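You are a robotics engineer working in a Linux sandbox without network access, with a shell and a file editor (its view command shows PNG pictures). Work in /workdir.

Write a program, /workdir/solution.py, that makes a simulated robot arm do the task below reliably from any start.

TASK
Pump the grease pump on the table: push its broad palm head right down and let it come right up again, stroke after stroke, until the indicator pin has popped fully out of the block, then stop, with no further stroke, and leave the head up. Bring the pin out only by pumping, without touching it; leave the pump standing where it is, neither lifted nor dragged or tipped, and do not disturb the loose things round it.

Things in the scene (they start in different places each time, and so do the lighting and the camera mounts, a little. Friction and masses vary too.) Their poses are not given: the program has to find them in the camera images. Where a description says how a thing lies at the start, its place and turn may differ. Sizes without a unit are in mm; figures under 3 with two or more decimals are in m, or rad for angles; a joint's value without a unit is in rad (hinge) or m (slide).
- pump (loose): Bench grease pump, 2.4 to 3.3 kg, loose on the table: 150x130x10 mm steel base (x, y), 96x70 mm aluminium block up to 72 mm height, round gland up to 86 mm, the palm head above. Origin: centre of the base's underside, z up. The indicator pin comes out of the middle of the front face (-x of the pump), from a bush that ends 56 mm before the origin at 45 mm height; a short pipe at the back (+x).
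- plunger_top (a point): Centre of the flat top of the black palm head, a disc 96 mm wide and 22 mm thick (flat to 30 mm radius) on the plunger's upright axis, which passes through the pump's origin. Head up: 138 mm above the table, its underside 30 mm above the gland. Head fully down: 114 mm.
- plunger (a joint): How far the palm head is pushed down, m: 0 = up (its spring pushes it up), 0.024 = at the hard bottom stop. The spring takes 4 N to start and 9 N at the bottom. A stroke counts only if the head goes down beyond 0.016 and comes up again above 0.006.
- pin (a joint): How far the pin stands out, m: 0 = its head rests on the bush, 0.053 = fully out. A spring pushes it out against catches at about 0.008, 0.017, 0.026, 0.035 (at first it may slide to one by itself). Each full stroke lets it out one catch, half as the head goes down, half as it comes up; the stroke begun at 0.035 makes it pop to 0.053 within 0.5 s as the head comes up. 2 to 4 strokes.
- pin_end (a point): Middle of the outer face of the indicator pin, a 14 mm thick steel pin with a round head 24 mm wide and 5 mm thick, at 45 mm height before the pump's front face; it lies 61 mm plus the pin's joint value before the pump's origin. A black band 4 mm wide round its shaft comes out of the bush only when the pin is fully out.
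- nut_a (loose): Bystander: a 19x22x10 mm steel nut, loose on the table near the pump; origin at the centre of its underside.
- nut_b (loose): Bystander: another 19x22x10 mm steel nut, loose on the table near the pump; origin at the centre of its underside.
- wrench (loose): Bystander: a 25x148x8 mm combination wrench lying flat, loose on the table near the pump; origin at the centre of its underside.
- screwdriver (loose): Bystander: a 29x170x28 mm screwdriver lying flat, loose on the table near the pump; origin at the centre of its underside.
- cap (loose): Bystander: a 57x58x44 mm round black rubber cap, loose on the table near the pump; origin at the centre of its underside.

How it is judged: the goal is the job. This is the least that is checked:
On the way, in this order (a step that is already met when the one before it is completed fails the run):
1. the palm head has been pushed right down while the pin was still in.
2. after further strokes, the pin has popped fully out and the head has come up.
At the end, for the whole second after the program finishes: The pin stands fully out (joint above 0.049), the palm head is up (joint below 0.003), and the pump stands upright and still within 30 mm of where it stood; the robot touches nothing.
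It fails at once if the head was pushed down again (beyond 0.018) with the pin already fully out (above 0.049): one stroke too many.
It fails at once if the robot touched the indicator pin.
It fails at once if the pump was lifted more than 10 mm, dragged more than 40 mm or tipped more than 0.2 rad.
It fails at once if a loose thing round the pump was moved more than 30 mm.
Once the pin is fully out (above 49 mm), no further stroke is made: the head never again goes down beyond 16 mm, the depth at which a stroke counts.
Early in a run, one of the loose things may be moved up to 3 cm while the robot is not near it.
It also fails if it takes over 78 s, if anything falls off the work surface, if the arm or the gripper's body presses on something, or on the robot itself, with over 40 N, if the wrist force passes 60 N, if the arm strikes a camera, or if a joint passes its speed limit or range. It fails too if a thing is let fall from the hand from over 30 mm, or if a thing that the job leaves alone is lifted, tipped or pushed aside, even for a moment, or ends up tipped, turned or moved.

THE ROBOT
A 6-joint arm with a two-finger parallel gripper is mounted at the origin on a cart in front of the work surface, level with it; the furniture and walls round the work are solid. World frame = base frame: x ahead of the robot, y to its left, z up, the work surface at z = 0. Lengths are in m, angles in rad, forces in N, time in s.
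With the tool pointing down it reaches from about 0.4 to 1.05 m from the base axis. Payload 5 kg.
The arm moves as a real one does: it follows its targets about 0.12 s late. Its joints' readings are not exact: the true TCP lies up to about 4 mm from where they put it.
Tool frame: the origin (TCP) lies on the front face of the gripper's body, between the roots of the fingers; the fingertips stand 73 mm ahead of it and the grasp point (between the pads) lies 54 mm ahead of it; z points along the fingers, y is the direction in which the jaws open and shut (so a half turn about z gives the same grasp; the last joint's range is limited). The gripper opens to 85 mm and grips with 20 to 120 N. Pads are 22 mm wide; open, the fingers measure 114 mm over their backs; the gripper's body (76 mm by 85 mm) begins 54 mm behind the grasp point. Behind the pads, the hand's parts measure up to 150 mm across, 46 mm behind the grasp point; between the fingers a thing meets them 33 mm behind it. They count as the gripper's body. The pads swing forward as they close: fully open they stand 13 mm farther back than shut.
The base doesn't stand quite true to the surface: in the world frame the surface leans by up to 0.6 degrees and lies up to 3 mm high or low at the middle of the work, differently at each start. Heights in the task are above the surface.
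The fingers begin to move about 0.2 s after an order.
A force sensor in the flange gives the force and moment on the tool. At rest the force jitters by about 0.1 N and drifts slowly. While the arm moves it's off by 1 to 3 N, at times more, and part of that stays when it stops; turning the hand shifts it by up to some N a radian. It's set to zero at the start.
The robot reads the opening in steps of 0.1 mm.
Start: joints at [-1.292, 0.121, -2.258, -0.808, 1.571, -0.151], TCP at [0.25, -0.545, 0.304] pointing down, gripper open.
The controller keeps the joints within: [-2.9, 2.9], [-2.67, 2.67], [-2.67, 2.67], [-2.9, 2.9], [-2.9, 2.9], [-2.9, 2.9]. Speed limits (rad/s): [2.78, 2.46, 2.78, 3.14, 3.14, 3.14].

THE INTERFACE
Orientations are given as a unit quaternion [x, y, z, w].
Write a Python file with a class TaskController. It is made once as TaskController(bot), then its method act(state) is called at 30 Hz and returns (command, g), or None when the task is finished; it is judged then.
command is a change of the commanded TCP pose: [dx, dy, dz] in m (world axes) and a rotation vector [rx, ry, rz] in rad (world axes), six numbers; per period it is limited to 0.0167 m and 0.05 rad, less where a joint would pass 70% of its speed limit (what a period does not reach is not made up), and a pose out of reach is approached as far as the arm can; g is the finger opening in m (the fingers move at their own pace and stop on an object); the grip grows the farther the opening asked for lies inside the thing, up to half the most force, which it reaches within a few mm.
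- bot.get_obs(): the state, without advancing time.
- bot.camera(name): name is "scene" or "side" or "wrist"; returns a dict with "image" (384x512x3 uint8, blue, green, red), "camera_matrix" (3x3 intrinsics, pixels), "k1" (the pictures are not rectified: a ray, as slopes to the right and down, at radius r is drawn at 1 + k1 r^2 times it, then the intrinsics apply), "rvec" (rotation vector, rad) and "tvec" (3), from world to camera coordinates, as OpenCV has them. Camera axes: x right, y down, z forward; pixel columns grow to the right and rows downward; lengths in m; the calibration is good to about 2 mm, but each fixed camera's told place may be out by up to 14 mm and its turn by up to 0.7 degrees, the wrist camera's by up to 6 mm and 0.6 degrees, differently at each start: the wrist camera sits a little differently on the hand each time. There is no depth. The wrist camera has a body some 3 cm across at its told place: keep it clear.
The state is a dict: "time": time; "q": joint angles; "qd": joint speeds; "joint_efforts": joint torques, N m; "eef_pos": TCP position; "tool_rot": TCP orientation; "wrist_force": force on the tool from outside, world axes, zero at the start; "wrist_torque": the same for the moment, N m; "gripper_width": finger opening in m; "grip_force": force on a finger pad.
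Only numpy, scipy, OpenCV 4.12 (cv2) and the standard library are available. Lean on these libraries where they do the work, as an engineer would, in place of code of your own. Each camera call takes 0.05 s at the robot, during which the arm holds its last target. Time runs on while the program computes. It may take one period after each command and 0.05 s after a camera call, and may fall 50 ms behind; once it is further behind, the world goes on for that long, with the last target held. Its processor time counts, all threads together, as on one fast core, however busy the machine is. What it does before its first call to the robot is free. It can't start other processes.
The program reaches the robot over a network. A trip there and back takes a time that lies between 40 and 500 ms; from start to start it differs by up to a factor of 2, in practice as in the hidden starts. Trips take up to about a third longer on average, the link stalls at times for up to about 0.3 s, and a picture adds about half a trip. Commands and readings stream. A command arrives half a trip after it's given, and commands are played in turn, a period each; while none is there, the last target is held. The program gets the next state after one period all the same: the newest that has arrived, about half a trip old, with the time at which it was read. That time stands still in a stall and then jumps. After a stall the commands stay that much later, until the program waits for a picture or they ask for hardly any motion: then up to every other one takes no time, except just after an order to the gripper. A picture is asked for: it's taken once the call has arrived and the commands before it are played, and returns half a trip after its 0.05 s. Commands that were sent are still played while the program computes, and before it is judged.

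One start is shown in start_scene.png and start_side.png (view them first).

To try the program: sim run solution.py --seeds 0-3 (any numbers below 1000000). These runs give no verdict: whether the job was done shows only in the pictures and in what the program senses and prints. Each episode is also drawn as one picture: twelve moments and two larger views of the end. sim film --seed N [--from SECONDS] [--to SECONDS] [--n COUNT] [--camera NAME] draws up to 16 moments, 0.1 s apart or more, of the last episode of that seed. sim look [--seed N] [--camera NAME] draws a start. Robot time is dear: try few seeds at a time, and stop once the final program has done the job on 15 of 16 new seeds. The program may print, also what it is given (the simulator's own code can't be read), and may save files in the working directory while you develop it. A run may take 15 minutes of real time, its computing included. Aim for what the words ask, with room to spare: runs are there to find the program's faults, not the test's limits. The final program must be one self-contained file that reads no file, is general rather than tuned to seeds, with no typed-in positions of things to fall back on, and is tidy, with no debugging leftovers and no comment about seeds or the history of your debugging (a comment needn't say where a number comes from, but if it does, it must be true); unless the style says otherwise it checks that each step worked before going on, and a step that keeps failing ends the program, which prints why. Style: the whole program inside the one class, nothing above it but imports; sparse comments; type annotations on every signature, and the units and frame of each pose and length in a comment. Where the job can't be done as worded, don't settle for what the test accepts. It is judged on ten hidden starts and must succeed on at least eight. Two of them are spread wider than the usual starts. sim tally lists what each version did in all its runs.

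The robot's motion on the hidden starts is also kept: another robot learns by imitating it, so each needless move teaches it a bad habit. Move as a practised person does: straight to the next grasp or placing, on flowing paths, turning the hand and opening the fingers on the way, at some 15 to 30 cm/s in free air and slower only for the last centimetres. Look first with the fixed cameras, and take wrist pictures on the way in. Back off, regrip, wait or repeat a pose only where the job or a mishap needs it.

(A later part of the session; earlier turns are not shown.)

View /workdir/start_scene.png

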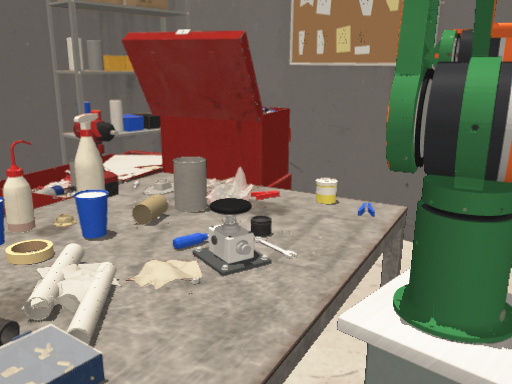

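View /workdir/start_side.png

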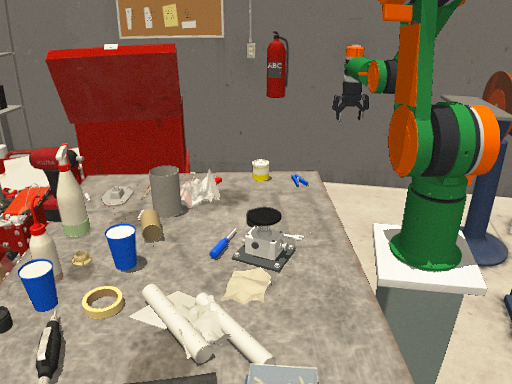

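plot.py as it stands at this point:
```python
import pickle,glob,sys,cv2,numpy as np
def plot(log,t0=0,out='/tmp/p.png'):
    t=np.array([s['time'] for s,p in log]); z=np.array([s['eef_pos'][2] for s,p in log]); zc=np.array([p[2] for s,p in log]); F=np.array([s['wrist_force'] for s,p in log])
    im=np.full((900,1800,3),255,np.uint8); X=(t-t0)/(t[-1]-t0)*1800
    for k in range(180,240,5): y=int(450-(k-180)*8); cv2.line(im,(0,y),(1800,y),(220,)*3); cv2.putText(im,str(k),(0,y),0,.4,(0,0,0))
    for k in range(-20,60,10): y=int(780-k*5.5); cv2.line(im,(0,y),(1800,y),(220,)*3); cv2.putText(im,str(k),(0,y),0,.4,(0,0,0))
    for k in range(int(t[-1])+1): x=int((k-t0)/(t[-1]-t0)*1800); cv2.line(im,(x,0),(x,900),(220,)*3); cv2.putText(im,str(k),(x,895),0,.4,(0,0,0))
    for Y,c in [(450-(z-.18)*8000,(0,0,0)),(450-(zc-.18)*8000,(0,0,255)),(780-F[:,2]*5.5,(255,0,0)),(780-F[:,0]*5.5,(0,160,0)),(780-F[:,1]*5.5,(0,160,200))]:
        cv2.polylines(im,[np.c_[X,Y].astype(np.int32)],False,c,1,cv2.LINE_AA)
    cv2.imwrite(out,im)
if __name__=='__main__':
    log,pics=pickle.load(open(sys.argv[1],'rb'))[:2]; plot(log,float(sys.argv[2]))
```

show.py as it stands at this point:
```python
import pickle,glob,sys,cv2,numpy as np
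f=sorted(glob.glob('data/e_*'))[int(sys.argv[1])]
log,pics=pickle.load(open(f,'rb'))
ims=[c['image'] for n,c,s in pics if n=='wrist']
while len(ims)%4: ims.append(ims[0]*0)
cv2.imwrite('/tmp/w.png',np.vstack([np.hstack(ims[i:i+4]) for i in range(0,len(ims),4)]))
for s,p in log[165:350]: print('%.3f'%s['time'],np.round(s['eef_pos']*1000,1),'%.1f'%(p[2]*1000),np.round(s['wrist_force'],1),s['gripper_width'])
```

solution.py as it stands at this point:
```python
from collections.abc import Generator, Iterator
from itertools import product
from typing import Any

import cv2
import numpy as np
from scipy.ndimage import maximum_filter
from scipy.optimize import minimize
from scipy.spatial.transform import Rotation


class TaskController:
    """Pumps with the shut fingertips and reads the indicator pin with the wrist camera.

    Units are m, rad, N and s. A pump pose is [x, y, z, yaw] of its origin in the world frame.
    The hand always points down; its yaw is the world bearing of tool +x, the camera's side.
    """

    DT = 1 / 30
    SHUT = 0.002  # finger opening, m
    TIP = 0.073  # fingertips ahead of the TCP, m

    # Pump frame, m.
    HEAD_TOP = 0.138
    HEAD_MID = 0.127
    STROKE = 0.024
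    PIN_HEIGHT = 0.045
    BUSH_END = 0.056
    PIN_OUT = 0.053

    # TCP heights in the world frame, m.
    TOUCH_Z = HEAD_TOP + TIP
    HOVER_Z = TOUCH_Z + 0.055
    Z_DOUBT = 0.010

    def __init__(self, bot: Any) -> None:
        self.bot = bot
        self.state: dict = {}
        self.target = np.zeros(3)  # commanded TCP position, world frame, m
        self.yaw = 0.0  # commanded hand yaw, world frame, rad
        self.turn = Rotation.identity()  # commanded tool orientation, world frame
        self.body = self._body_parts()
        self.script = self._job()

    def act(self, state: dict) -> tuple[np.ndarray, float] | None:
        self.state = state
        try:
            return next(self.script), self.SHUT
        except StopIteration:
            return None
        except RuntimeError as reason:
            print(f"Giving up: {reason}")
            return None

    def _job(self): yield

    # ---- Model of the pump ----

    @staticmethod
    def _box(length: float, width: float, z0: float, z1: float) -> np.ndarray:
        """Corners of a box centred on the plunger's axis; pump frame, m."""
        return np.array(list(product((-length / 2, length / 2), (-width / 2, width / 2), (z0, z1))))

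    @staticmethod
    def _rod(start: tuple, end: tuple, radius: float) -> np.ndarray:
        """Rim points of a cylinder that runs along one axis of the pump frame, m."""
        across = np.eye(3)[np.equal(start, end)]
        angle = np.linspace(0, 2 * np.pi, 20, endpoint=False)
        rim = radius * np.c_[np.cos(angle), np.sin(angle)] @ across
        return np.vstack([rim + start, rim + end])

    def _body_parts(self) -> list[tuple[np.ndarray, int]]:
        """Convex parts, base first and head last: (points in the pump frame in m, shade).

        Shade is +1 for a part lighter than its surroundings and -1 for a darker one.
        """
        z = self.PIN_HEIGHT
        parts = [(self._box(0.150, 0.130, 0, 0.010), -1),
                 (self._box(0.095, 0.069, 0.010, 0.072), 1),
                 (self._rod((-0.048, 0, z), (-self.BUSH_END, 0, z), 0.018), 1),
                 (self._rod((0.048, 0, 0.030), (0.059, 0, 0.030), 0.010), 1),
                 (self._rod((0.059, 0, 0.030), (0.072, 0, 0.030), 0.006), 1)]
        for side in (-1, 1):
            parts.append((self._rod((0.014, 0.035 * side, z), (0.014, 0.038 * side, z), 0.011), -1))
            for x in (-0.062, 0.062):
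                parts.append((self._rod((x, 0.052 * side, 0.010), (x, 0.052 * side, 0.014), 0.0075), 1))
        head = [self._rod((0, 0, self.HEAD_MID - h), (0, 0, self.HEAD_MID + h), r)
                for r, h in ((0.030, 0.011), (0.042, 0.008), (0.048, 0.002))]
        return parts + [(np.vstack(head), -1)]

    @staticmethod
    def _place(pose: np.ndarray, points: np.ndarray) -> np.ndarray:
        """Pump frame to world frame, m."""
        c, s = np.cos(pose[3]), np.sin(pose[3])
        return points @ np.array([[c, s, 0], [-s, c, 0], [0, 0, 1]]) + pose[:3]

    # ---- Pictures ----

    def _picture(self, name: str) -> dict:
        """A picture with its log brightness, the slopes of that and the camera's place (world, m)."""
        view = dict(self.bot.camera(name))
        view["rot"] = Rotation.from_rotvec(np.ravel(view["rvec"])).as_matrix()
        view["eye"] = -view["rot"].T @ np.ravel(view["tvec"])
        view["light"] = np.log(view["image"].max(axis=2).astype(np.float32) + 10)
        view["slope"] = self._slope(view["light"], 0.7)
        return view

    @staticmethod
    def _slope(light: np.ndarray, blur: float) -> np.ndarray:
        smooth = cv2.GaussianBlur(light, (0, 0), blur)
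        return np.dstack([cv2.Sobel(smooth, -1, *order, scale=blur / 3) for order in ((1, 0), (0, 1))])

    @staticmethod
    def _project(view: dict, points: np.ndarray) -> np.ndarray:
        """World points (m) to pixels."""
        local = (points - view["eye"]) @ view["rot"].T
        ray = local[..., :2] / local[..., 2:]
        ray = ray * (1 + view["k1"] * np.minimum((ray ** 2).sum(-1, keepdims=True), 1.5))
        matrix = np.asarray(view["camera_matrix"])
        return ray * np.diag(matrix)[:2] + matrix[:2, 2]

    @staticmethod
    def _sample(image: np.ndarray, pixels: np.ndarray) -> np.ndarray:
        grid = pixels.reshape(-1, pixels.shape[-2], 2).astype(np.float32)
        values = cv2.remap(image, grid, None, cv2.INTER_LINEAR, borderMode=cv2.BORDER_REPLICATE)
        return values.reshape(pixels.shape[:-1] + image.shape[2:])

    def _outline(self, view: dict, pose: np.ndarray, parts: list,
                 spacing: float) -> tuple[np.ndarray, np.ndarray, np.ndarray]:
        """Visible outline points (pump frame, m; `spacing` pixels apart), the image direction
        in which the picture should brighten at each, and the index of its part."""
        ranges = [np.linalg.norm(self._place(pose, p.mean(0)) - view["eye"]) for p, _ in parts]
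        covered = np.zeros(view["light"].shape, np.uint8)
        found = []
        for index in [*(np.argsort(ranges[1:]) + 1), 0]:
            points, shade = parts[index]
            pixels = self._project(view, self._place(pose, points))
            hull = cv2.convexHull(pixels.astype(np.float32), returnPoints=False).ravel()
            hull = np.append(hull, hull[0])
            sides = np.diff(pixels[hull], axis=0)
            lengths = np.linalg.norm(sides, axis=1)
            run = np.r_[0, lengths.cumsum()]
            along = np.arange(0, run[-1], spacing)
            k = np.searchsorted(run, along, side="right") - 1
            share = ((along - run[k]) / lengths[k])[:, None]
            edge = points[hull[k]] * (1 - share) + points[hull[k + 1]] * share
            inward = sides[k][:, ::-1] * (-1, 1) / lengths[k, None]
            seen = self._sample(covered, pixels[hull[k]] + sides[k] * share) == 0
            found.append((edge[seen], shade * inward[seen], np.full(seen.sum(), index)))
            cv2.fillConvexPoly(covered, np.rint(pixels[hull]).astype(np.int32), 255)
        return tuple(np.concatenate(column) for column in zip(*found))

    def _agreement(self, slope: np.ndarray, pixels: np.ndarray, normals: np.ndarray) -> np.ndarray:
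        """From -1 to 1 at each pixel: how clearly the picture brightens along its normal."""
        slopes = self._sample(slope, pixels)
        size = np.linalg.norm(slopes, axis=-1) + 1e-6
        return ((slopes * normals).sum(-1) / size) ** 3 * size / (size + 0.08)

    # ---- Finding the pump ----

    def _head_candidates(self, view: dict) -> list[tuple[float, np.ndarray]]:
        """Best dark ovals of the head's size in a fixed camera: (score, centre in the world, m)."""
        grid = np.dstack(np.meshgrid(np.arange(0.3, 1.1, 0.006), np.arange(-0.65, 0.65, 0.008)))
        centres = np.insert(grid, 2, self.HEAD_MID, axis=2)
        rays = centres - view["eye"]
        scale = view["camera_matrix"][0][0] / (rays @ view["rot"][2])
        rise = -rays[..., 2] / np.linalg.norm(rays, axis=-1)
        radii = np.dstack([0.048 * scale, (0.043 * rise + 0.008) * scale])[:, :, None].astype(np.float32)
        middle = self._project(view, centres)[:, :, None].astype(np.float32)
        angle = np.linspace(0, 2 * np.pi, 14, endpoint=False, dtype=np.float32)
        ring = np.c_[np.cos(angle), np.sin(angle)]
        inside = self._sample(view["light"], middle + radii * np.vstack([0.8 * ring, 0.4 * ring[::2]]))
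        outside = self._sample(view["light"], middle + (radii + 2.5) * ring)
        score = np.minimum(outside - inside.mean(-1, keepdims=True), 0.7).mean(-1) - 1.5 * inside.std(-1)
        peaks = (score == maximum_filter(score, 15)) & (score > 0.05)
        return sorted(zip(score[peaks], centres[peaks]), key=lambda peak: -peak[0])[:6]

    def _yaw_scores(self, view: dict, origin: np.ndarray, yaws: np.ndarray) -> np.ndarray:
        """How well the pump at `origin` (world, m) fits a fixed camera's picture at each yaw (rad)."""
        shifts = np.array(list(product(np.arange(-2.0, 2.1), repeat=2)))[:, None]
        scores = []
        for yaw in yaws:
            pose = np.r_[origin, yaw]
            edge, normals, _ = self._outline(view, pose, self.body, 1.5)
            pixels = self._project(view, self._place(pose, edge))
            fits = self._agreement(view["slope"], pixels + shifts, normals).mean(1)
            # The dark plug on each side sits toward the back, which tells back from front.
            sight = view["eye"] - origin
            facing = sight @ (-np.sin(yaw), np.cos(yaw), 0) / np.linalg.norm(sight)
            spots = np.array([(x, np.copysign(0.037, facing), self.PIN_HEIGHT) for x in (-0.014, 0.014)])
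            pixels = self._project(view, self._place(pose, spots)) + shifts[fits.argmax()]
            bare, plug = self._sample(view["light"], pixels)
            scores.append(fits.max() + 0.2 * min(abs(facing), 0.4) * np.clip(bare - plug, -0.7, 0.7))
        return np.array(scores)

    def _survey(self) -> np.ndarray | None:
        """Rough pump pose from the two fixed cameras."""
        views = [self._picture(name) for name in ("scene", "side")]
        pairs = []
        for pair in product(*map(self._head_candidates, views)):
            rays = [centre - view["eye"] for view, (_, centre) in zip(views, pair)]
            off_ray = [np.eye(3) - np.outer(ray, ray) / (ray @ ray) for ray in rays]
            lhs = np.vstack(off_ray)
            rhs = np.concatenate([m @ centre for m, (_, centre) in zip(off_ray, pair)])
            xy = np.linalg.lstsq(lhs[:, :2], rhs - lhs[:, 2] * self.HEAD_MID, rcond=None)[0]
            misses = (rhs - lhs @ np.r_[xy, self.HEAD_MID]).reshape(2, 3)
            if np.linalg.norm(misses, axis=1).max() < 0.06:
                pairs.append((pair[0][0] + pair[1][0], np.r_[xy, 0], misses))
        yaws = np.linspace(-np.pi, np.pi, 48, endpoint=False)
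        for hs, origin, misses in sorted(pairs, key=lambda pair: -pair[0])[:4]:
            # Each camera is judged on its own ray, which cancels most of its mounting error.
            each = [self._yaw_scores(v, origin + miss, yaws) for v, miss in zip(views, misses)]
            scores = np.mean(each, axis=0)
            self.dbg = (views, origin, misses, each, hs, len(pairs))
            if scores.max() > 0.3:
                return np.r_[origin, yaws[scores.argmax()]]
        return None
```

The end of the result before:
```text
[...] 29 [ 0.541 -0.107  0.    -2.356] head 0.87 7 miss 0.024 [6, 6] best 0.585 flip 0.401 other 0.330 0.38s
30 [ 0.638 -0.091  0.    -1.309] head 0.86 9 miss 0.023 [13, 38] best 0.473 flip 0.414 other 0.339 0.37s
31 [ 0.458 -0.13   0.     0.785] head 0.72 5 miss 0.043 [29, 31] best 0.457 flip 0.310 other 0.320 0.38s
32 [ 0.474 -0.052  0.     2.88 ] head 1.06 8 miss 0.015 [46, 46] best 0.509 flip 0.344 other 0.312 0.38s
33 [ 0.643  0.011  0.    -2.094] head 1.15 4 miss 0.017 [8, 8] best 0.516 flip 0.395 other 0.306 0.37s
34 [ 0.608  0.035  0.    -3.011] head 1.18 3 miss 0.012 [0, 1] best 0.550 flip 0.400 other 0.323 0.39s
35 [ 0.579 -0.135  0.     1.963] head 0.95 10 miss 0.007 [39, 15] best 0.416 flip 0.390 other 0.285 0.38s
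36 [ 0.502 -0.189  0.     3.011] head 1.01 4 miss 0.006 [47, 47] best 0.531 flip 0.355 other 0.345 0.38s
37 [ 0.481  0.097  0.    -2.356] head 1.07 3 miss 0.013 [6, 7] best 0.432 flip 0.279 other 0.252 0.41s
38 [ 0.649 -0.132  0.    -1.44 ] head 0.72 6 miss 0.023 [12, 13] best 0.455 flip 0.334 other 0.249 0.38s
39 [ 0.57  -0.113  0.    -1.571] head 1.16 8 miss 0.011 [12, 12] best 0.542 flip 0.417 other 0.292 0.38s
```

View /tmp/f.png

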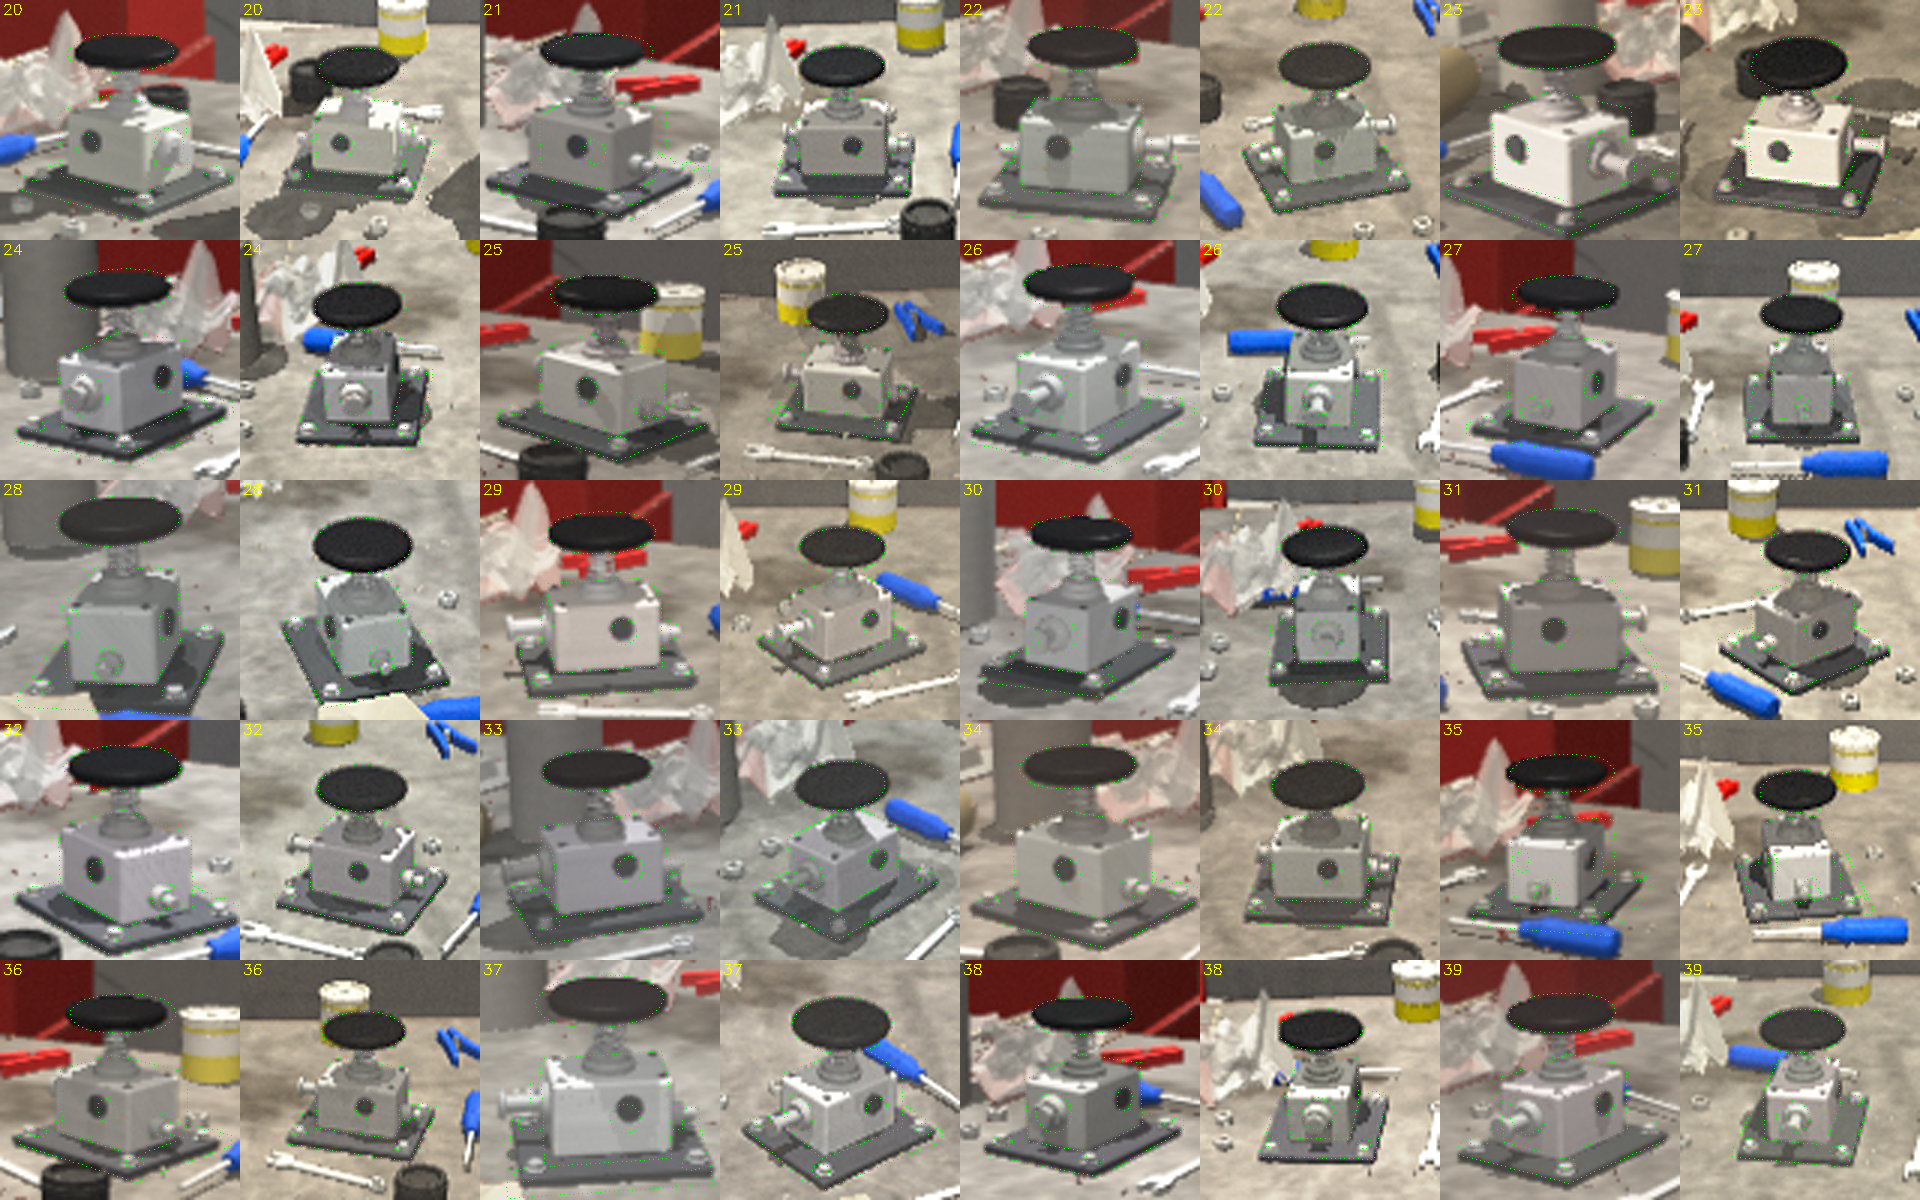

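```bash
cd /workdir; python3 - <<'E'
s=open('solution.py').read()
job='''    # ---- The job ----

    def _job(self) -> Iterator[np.ndarray]:
        self.target = np.array(self.state["eef_pos"], float)
        self.turn = Rotation.from_quat(self.state["tool_rot"])
        bearing = self.turn.apply((1, 0, 0))
        self.yaw = np.arctan2(bearing[1], bearing[0])

        pump, pin = yield from self._approach()
        idle = 0
        for stroke in range(1, 8):
            if pin > self.POPPED:
                break
            last = pin > self.LAST_CATCH - 0.0045
            yield from self._press(pump[:2])
            yield from self._rise(self.HOVER_Z if last else self.touch_z + self.CLEARANCE)
            before = pin
            pump, pin = yield from self._check_stroke(pump, last)
            print(f"Stroke {stroke}: pin {1000 * pin:.0f} mm out")
            idle = idle + 1 if pin < before + 0.004 else 0
            if idle == 2:
                break
        yield from self._rise(self.HOVER_Z)
        if pin <= self.POPPED:
            raise RuntimeError("the strokes do not bring the pin out")
        print("Done: the pin is fully out and the head is up")

    def _approach(self) -> Generator[np.ndarray, None, tuple[np.ndarray, float]]:
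        """Hover over the head with the camera on the pin's side: (pump pose, pin extension in m)."""
        pump = None
        for _ in range(3):
            pump = self._survey()
            if pump is not None:
                break
        else:
            raise RuntimeError("the fixed cameras do not show the pump")
        for _ in range(4):
            yield from self._glide(np.r_[pump[:2], self.HOVER_Z], self._viewing_yaw(pump))
            view = self._picture("wrist")
            seen, fit = self._search(view, pump)
            if fit < self.GOOD_FIT:
                continue
            pump = seen
            if np.cos(pump[3] + np.pi - self.yaw) > np.cos(self.VIEW_ANGLE + 0.3):
                pin, fit = self._pin_extension(view, pump)
                if fit > self.GOOD_FIT:
                    return pump, pin
        raise RuntimeError("the wrist camera does not show the pump and its pin")

    def _viewing_yaw(self, pump: np.ndarray) -> float:
        """The nearest hand yaw (world, rad) within the last joint's range that shows the pin."""
        base_joint = np.arctan2(pump[1], pump[0]) - np.arcsin(self.ARM_OFFSET / np.hypot(*pump[:2]))
        yaws = base_joint + np.linspace(-2.7, 2.7, 271)
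        yaws = yaws[np.cos(pump[3] + np.pi - yaws) > np.cos(self.VIEW_ANGLE)]
        return yaws[np.abs(yaws - self.yaw).argmin()]

    def _check_stroke(self, pump: np.ndarray,
                      last: bool) -> Generator[np.ndarray, None, tuple[np.ndarray, float]]:
        """(Pump pose, pin extension in m) once the head is up and the pin has come to rest."""
        for look in range(4):
            view = self._picture("wrist")
            seen, fit = self._refine(view, pump)
            pin, pin_fit = self._pin_extension(view, seen)
            band = self._band_shows(view, seen)
            self.dbg2 = (view, seen, fit, pin, pin_fit, band)
            if min(fit, pin_fit) > self.GOOD_FIT:
                votes = (pin > self.POPPED) + band + last
                if votes >= 2:
                    return seen, self.PIN_OUT
                if not band and pin < self.LAST_CATCH + 0.003 and (look > 0 or not last):
                    return seen, pin
            for _ in range(15):
                yield np.zeros(6)
        raise RuntimeError("the pin cannot be read, and one stroke too many must not be risked")

    # ---- Motion ----

    def _command(self, position: np.ndarray, yaw: float) -> np.ndarray:
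        """The step to a TCP position (world, m) and a hand yaw (world, rad)."""
        turn = Rotation.from_euler("xz", (np.pi, yaw))
        step = np.r_[position - self.target, (turn * self.turn.inv()).as_rotvec()]
        self.target, self.yaw, self.turn = position, yaw, turn
        return step

    def _glide(self, goal: np.ndarray, yaw: float) -> Iterator[np.ndarray]:
        """Smooth move to a TCP position (world, m) and a hand yaw (world, rad)."""
        start, start_yaw = self.target, self.yaw
        cruise = max(np.linalg.norm(goal - start) / 0.28, abs(yaw - start_yaw) / 1.3)
        if cruise < 0.004:
            return
        speeds = np.convolve(np.ones(int(np.ceil(cruise / self.DT))), np.hanning(19)[1:-1])
        # The line bows outward only where it would come too near the base.
        middle = (start + goal) * (0.5, 0.5, 0)
        bow = middle * max(0.0, 0.45 / np.linalg.norm(middle) - 1) * min(1.0, cruise / 2)
        for u in speeds.cumsum() / speeds.sum():
            yield self._command(start + u * (goal - start) + 4 * u * (1 - u) * bow,
                                start_yaw + u * (yaw - start_yaw))

    def _rise(self, z: float) -> Iterator[np.ndarray]:
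        """Straight up to a TCP height (world, m)."""
        yield from self._glide(np.r_[self.target[:2], z], self.yaw)

    def _press(self, xy: np.ndarray) -> Iterator[np.ndarray]:
        """Push the head at `xy` (world, m) down until it rests lightly on its stop.

        The arm is stiff and its readings are late, so it runs freely only to just above where the
        stop can be; below that the target leads the measured height by about a millimetre at most.
        """
        start = self.target
        known = self.stop_z is not None
        heights, forces = [], []
        touch, speed, lead = None, 0.0, 0.0008
        for tick in range(round(10 / self.DT)):
            z = self.state["eef_pos"][2]
            heights.append(z)
            forces.append(self.state["wrist_force"][2])
            free = np.array(heights) > min(heights[0], self.TOUCH_Z + self.Z_DOUBT + 0.002) - 0.002
            loads = np.array(forces) - np.median(np.array(forces)[free])
            if known:
                touch, floor = self.touch_z, self.stop_z + 0.0002
            else:
                touch = self._touch_height(heights, loads)
                floor = (self.TOUCH_Z + self.Z_DOUBT if touch is None else touch + 0.0005) - self.STROKE

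            deep = touch is not None and touch - z > self.STROKE - 0.003
            if deep and (loads[-1] > 13 or (known and z < self.stop_z + 0.0008)):
                if not known:
                    self.touch_z, self.stop_z = z + self.STROKE, z
                return
            if loads[-1] > 25 or z < self.TOUCH_Z - self.STROKE - self.Z_DOUBT - 0.004:
                break

            height = self.target[2]
            entry, pace = (self.touch_z, 0.06) if known else (self.TOUCH_Z + self.Z_DOUBT, 0.032)
            speed = min(speed + 0.5 * self.DT, 0.2, pace + 4 * max(0.0, height - entry),
                        0.004 + 4 * max(0.0, height - floor))
            if height <= floor:
                lead = min(lead + 0.0004 * self.DT, 0.0015)
            height = min(height, max(height - speed * self.DT, min(floor, z - lead)))
            share = 0.5 - 0.5 * np.cos(np.pi * min(1.0, (tick + 1) / 16))
            yield self._command(np.r_[start[:2] + share * (xy - start[:2]), height], self.yaw)
        yield from self._rise(self.HOVER_Z)
        raise RuntimeError("the head did not go down to its stop as it should")

    def _touch_height(self, heights: list[float], loads: np.ndarray) -> float | None:
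        """TCP height (world, m) just before the load (N) stepped up to the spring's preload."""
        excess = np.r_[0, np.cumsum(loads[1:] - 2.5)]
        step = excess.argmin()
        if len(loads) - step > 3 and excess[-1] - excess[step] > 5:
            return heights[step]
        return None
'''
s=s.replace("    def _job(self): yield\n",job)
s=s.replace('''    PIN_OUT = 0.053
''','''    LAST_CATCH = 0.035
    POPPED = 0.047
    PIN_OUT = 0.053
''').replace('''    Z_DOUBT = 0.010
''','''    Z_DOUBT = 0.010  # how far the table and the arm's readings together may be off
    CLEARANCE = 0.012  # fingertips above the head between strokes

    VIEW_ANGLE = 0.55  # most that the hand's yaw may differ from the pin's bearing, rad
    GOOD_FIT = 0.3
''').replace('''    TIP = 0.073''','''    ARM_OFFSET = 0.09  # sideways offset of the TCP from the arm's plane, m
    TIP = 0.073''').replace('''        self.body = ''','''        self.touch_z = self.TOUCH_Z  # TCP height at which the fingertips meet the head, world, m
        self.stop_z: float | None = None  # TCP height with the head on its stop, once felt, world, m
        self.body = ''')
a=s.index("    def _survey")
s=s[:a]+'''    def _triangulate(self, sights: list[tuple[dict, np.ndarray]]) -> tuple[np.ndarray, np.ndarray]:
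        """The pump's origin that best fits the rays to its head, and each ray's miss; world, m."""
        rays = [centre - view["eye"] for view, centre in sights]
        off_ray = [np.eye(3) - np.outer(ray, ray) / (ray @ ray) for ray in rays]
        lhs = np.vstack(off_ray)
        rhs = np.concatenate([m @ centre for m, (_, centre) in zip(off_ray, sights)])
        xy = np.linalg.lstsq(lhs[:, :2], rhs - lhs[:, 2] * self.HEAD_MID, rcond=None)[0]
        return np.r_[xy, 0], (rhs - lhs @ np.r_[xy, self.HEAD_MID]).reshape(-1, 3)

    def _survey(self) -> np.ndarray | None:
        """Rough pump pose from both fixed cameras, or failing that from one."""
        views = [self._picture(name) for name in ("scene", "side")]
        scene, side = ([(score, (view, centre)) for score, centre in self._head_candidates(view)]
                       for view in views)
        pairs = sorted(product(scene, side), key=lambda pair: -pair[0][0] - pair[1][0])
        pairs = [[sight for _, sight in pair] for pair in pairs]
        pairs = [pair for pair in pairs if np.linalg.norm(self._triangulate(pair)[1], axis=1).max() < 0.05]
        yaws = np.linspace(-np.pi, np.pi, 48, endpoint=False)
        for sights in pairs[:3] + [[sight] for _, sight in side[:2] + scene[:2]]:
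            origin, misses = self._triangulate(sights)
            # Each camera is judged on its own ray, which cancels most of its mounting error.
            scores = np.array([self._yaw_scores(view, origin + miss, yaws)
                               for (view, _), miss in zip(sights, misses)])
            best = scores.sum(0).argmax()
            self.dbg = ([v for v, _ in sights], origin, misses, scores, 0, len(pairs))
            if scores[:, best].min() > 0.22 and scores[:, best].mean() > 0.32:
                return np.r_[origin, yaws[best]]
        return None

    def _search(self, view: dict, guess: np.ndarray) -> tuple[np.ndarray, float]:
        """Pump pose and its fit in a wrist picture, from a guess some centimetres out."""
        slope = self._slope(view["light"], 2.5)
        edge, normals, part = self._outline(view, guess, self.body, 6)
        head = part == len(self.body) - 1
        steps = np.arange(-0.06, 0.061, 0.003)
        shifts = np.array(list(product(steps, steps, [0])))
        pixels = self._project(view, self._place(guess, edge[head]) + shifts[:, None])
        pose = guess + np.r_[shifts[self._agreement(slope, pixels, normals[head]).sum(1).argmax()], 0]

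        edge, normals, _ = self._outline(view, pose, self.body, 3)
        poses = [pose + (0, 0, 0, turn) for turn in np.arange(-0.3, 0.31, 0.02)]
        pose = max(poses, key=lambda p: self._fit(view, slope, p, edge, normals))
        pose, _ = self._refine(view, pose)
        ends = [pose, pose + (0, 0, 0, np.pi)]
        fits = [self._fit(view, view["slope"], p, *self._outline(view, p, self.body, 1.5)[:2]) for p in ends]
        self.dbg3 = fits
        return ends[np.argmax(fits)], max(fits)

    def _fit(self, view: dict, slope: np.ndarray, pose: np.ndarray, edge: np.ndarray,
             normals: np.ndarray) -> float:
        return float(self._agreement(slope, self._project(view, self._place(pose, edge)), normals).mean())

    def _refine(self, view: dict, pose: np.ndarray) -> tuple[np.ndarray, float]:
        """Pump pose and its fit in a wrist picture, from a pose some millimetres out."""
        simplex = np.vstack([np.zeros(4), np.diag((1, 1, 2, 10))])
        for slope, step in ((self._slope(view["light"], 2.5), 0.002), (view["slope"], 0.0007)):
            edge, normals, _ = self._outline(view, pose, self.body, 3)
            result = minimize(lambda p: -self._fit(view, slope, p, edge, normals), pose, method="Nelder-Mead",
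                              options={"initial_simplex": pose + step * simplex, "maxfev": 70})
            pose = result.x
        return pose, -result.fun

    # ---- Reading the pin ----

    def _pin_extension(self, view: dict, pump: np.ndarray) -> tuple[float, float]:
        """How far the pin stands out (m) in a wrist picture, and how well its outline fits."""
        z = self.PIN_HEIGHT
        shifts = np.array(list(product((-1.0, 0.0, 1.0), repeat=2)))[:, None]
        readings = []
        for extension in np.arange(0.003, 0.056, 0.002):
            neck = -self.BUSH_END - extension
            parts = [(self._rod((-self.BUSH_END, 0, z), (neck, 0, z), 0.007), 1),
                     (self._rod((neck, 0, z), (neck - 0.005, 0, z), 0.012), 1)]
            edge, normals, part = self._outline(view, pump, parts, 1.0)
            pixels = self._project(view, self._place(pump, edge))
            keep = (part == 1) | (edge[:, 0] < -self.BUSH_END - 1e-4)
            fits = self._agreement(view["slope"], pixels[keep] + shifts, normals[keep])
            # Against a sunlit table a shaded pin is the darker of the two.
            fits = np.maximum(fits, -0.7 * fits)
            readings.append(((fits - 0.2).sum(1).max(), extension, fits.mean(1).max()))
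        self.dbg4 = readings
        return max(readings)[1:]

    def _band_contrast(self, view: dict, pump: np.ndarray) -> float:
        along = -self.BUSH_END - np.arange(0, 0.0121, 0.001)
        points = np.array([[(x, y, self.PIN_HEIGHT + 0.006) for y in (-0.002, 0, 0.002)] for x in along])
        light = self._sample(view["light"], self._project(view, self._place(pump, points))).mean(1)
        return float(np.median(light[6:]) - light[:5].min())

    def _band_shows(self, view: dict, pump: np.ndarray) -> bool:
        return self._band_contrast(view, pump) > 0.8
'''
open('solution.py','w').write(s)
E
cat > wrap.py <<'E'

import pickle as _pk, time as _tm
_Base=TaskController
class _Bot:
    def __init__(s,bot,pics): s.b=bot; s.pics=pics
    def camera(s,n):
        c=s.b.camera(n); s.pics.append((n,c,s.b.get_obs())); return c
    def get_obs(s): return s.b.get_obs()
class TaskController(_Base):
    def __init__(s,bot):
        s._pics=[]; s._log=[]; s._id=_tm.time_ns(); super().__init__(_Bot(bot,s._pics))
    def act(s,st):
        r=super().act(st); s._log.append((st,s.target.copy()))
        if r is None or st['wrist_force'][2]>40:
            _pk.dump((s._log,s._pics),open('/workdir/data/r_%d.pkl'%s._id,'wb'))
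            print('id',s._id,'stop',s.stop_z,'q6',st['q'][5])
        return r
E
cat > twrist.py <<'E'
import pickle,glob,cv2,numpy as np,time,sys
from solution import TaskController
class B:
    def camera(s,n): return s.cur if n=='wrist' else s.fix[n]
b=B(); c=TaskController(b); rows=[]
fs=sorted(glob.glob('data/r_*'))[int(sys.argv[1]):int(sys.argv[2]) if len(sys.argv)>2 else None]
for f in fs:
    log,pics=pickle.load(open(f,'rb')); b.fix={n:p for n,p,s in pics if n!='wrist'}
    g=c._survey(); sc=c.dbg[3]; i=sc.sum(0).argmax(); print(f[-10:],g.round(3),sc[:,i].round(2),'flip',sc[:,(i+24)%48].round(2),'miss',np.linalg.norm(c.dbg[2],axis=1).round(3)); tiles=[]
    for k,p in enumerate([p for n,p,s in pics if n=='wrist']):
        b.cur=p; t=time.process_time(); v=c._picture('wrist')
        g,fit=c._search(v,g) if k==0 else c._refine(v,g)
        pin,pf=c._pin_extension(v,g); band=c._band_contrast(v,g); t=time.process_time()-t
        r=np.array(c.dbg4); alt=r[np.abs(r[:,1]-pin)>.0055]; a=alt[alt[:,0].argmax()]
        print('   ',(g*[1e3,1e3,1e3,57.3]).round(1),'fit %.2f pin %.0f pf %.2f sc %.0f alt %.0f@%.0f band %.2f t %.2f'%(fit,pin*1e3,pf,r[:,0].max(),a[0],a[1]*1e3,band,t),np.round(c.dbg3,2) if k==0 else '')
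        e,nn,_=c._outline(v,g,c.body,3); uv=c._project(v,c._place(g,e)); K=1.5
        im=cv2.resize(p['image'],None,fx=K,fy=K)
        for q in ((uv+.5)*K).astype(int): cv2.circle(im,tuple(map(int,q)),0,(0,255,0),-1)
        q=(c._project(v,c._place(g,np.array([-.061-pin,0,.045])))+.5)*K; cv2.circle(im,tuple(map(int,q)),2,(0,0,255),-1)
        tiles.append(im[:270,190:580])
    rows.append(np.hstack((tiles+[tiles[0]*0]*5)[:5]))
cv2.imwrite('/tmp/w.png',np.vstack(rows))
E
cat solution.py wrap.py > dev.py; sim run dev.py --seeds 4-6; export OMP_NUM_THREADS=1 OPENBLAS_NUM_THREADS=1; python3 twrist.py 0; python3 plot.py $(ls data/r_*|tail -1) 3
```

View /tmp/w.png

View /tmp/p.png

```text
seed 4: ran (17.51 s, 0.23 s of it while the program computed)
  peaks (forces smoothed over 0.04 s; joint_speed as a share of its limit): {'wrist_N': 22.12, 'joint_speed': 0.25}
  printed:
    Stroke 1: pin 25 mm out
    Stroke 2: pin 37 mm out
    Giving up: the pin cannot be read, and one stroke too many must not be risked
    id 1799215286155411161 stop 0.18692775457819824 q6 0.8842835883422611
seed 5: ran (13.9 s, 0.38 s of it while the program computed)
  peaks (forces smoothed over 0.04 s; joint_speed as a share of its limit): {'wrist_N': 29.36, 'joint_speed': 0.2}
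  printed:
    Stroke 1: pin 27 mm out
    Giving up: the pin cannot be read, and one stroke too many must not be risked
    id 1799215286150196150 stop 0.18361542748928317 q6 -0.8375436279084667
seed 6: ran (12.15 s, 0.19 s of it while the program computed)
  peaks (forces smoothed over 0.04 s; joint_speed as a share of its limit): {'wrist_N': 24.11, 'joint_speed': 0.28}
  printed:
    Giving up: the pin cannot be read, and one stroke too many must not be risked
    id 1799215286164576859 stop 0.18566691997855783 q6 -1.9039147099486857
seed 4 drawn, picture: /workdir/pics/film_7_4.png
seed 5 drawn, picture: /workdir/pics/film_7_5.png
seed 6 drawn, picture: /workdir/pics/film_7_6.png
3 run
196150.pkl [ 0.614 -0.019  0.    -1.963] [0.51 0.53] flip [0.33 0.36] miss [0.005 0.002]
    [ 611.5  -29.5   -6.2 -109.3] fit 0.63 pin 19 pf 0.46 sc 29 alt 14@25 band 0.17 t 0.12 [0.63 0.62]
    [ 612.   -29.5   -5.8 -109.3] fit 0.58 pin 27 pf 0.44 sc 38 alt 27@33 band 0.16 t 0.06 
    [ 612.   -29.5   -6.  -109.3] fit 0.59 pin 39 pf 0.42 sc 41 alt 33@31 band 0.17 t 0.06 
    [ 612.1  -29.5   -6.  -109.4] fit 0.58 pin 39 pf 0.41 sc 41 alt 34@31 band 0.14 t 0.07 
    [ 612.   -29.5   -6.  -109.3] fit 0.58 pin 39 pf 0.41 sc 41 alt 34@31 band 0.14 t 0.06 
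    [ 612.   -29.5   -6.  -109.3] fit 0.57 pin 39 pf 0.41 sc 41 alt 34@31 band 0.15 t 0.07 
411161.pkl [ 0.614 -0.059  0.     1.833] [0.49 0.51] flip [0.32 0.52] miss [0.008 0.008]
    [609.7 -67.4  -5.8 101.2] fit 0.62 pin 19 pf 0.44 sc 28 alt 15@25 band 0.06 t 0.11 [0.62 0.61]
    [610.  -67.5  -5.3 100.9] fit 0.58 pin 25 pf 0.43 sc 34 alt 24@19 band 0.07 t 0.06 
    [609.9 -67.5  -5.2 100.8] fit 0.57 pin 37 pf 0.37 sc 31 alt 25@31 band 0.07 t 0.06 
    [609.3 -67.1  -5.4 101. ] fit 0.64 pin 55 pf 0.38 sc 38 alt 27@49 band 1.06 t 0.06 
    [609.3 -67.1  -5.3 101. ] fit 0.63 pin 55 pf 0.38 sc 38 alt 26@49 band 1.06 t 0.06 
    [609.2 -67.1  -5.2 101.1] fit 0.63 pin 55 pf 0.38 sc 39 alt 28@49 band 1.06 t 0.06 
    [609.2 -67.1  -5.3 101. ] fit 0.63 pin 55 pf 0.38 sc 38 alt 26@49 band 1.05 t 0.06 
576859.pkl [ 0.664 -0.138  0.    -1.047] [0.44 0.58] flip [0.42 0.47] miss [0.009 0.004]
    [ 651.3 -135.8    3.7  -57.3] fit 0.53 pin 25 pf 0.45 sc 34 alt 24@19 band 0.25 t 0.11 [0.53 0.5 ]
    [ 651.8 -135.7    3.8  -56.7] fit 0.52 pin 39 pf 0.42 sc 43 alt 34@31 band 0.30 t 0.07 
    [ 651.8 -135.6    3.7  -57. ] fit 0.51 pin 39 pf 0.42 sc 43 alt 33@31 band 0.31 t 0.06 
    [ 651.8 -135.6    3.9  -57.1] fit 0.51 pin 39 pf 0.42 sc 44 alt 32@31 band 0.32 t 0.06 
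    [ 651.8 -135.7    3.8  -57.1] fit 0.51 pin 39 pf 0.42 sc 43 alt 32@31 band 0.31 t 0.06
```

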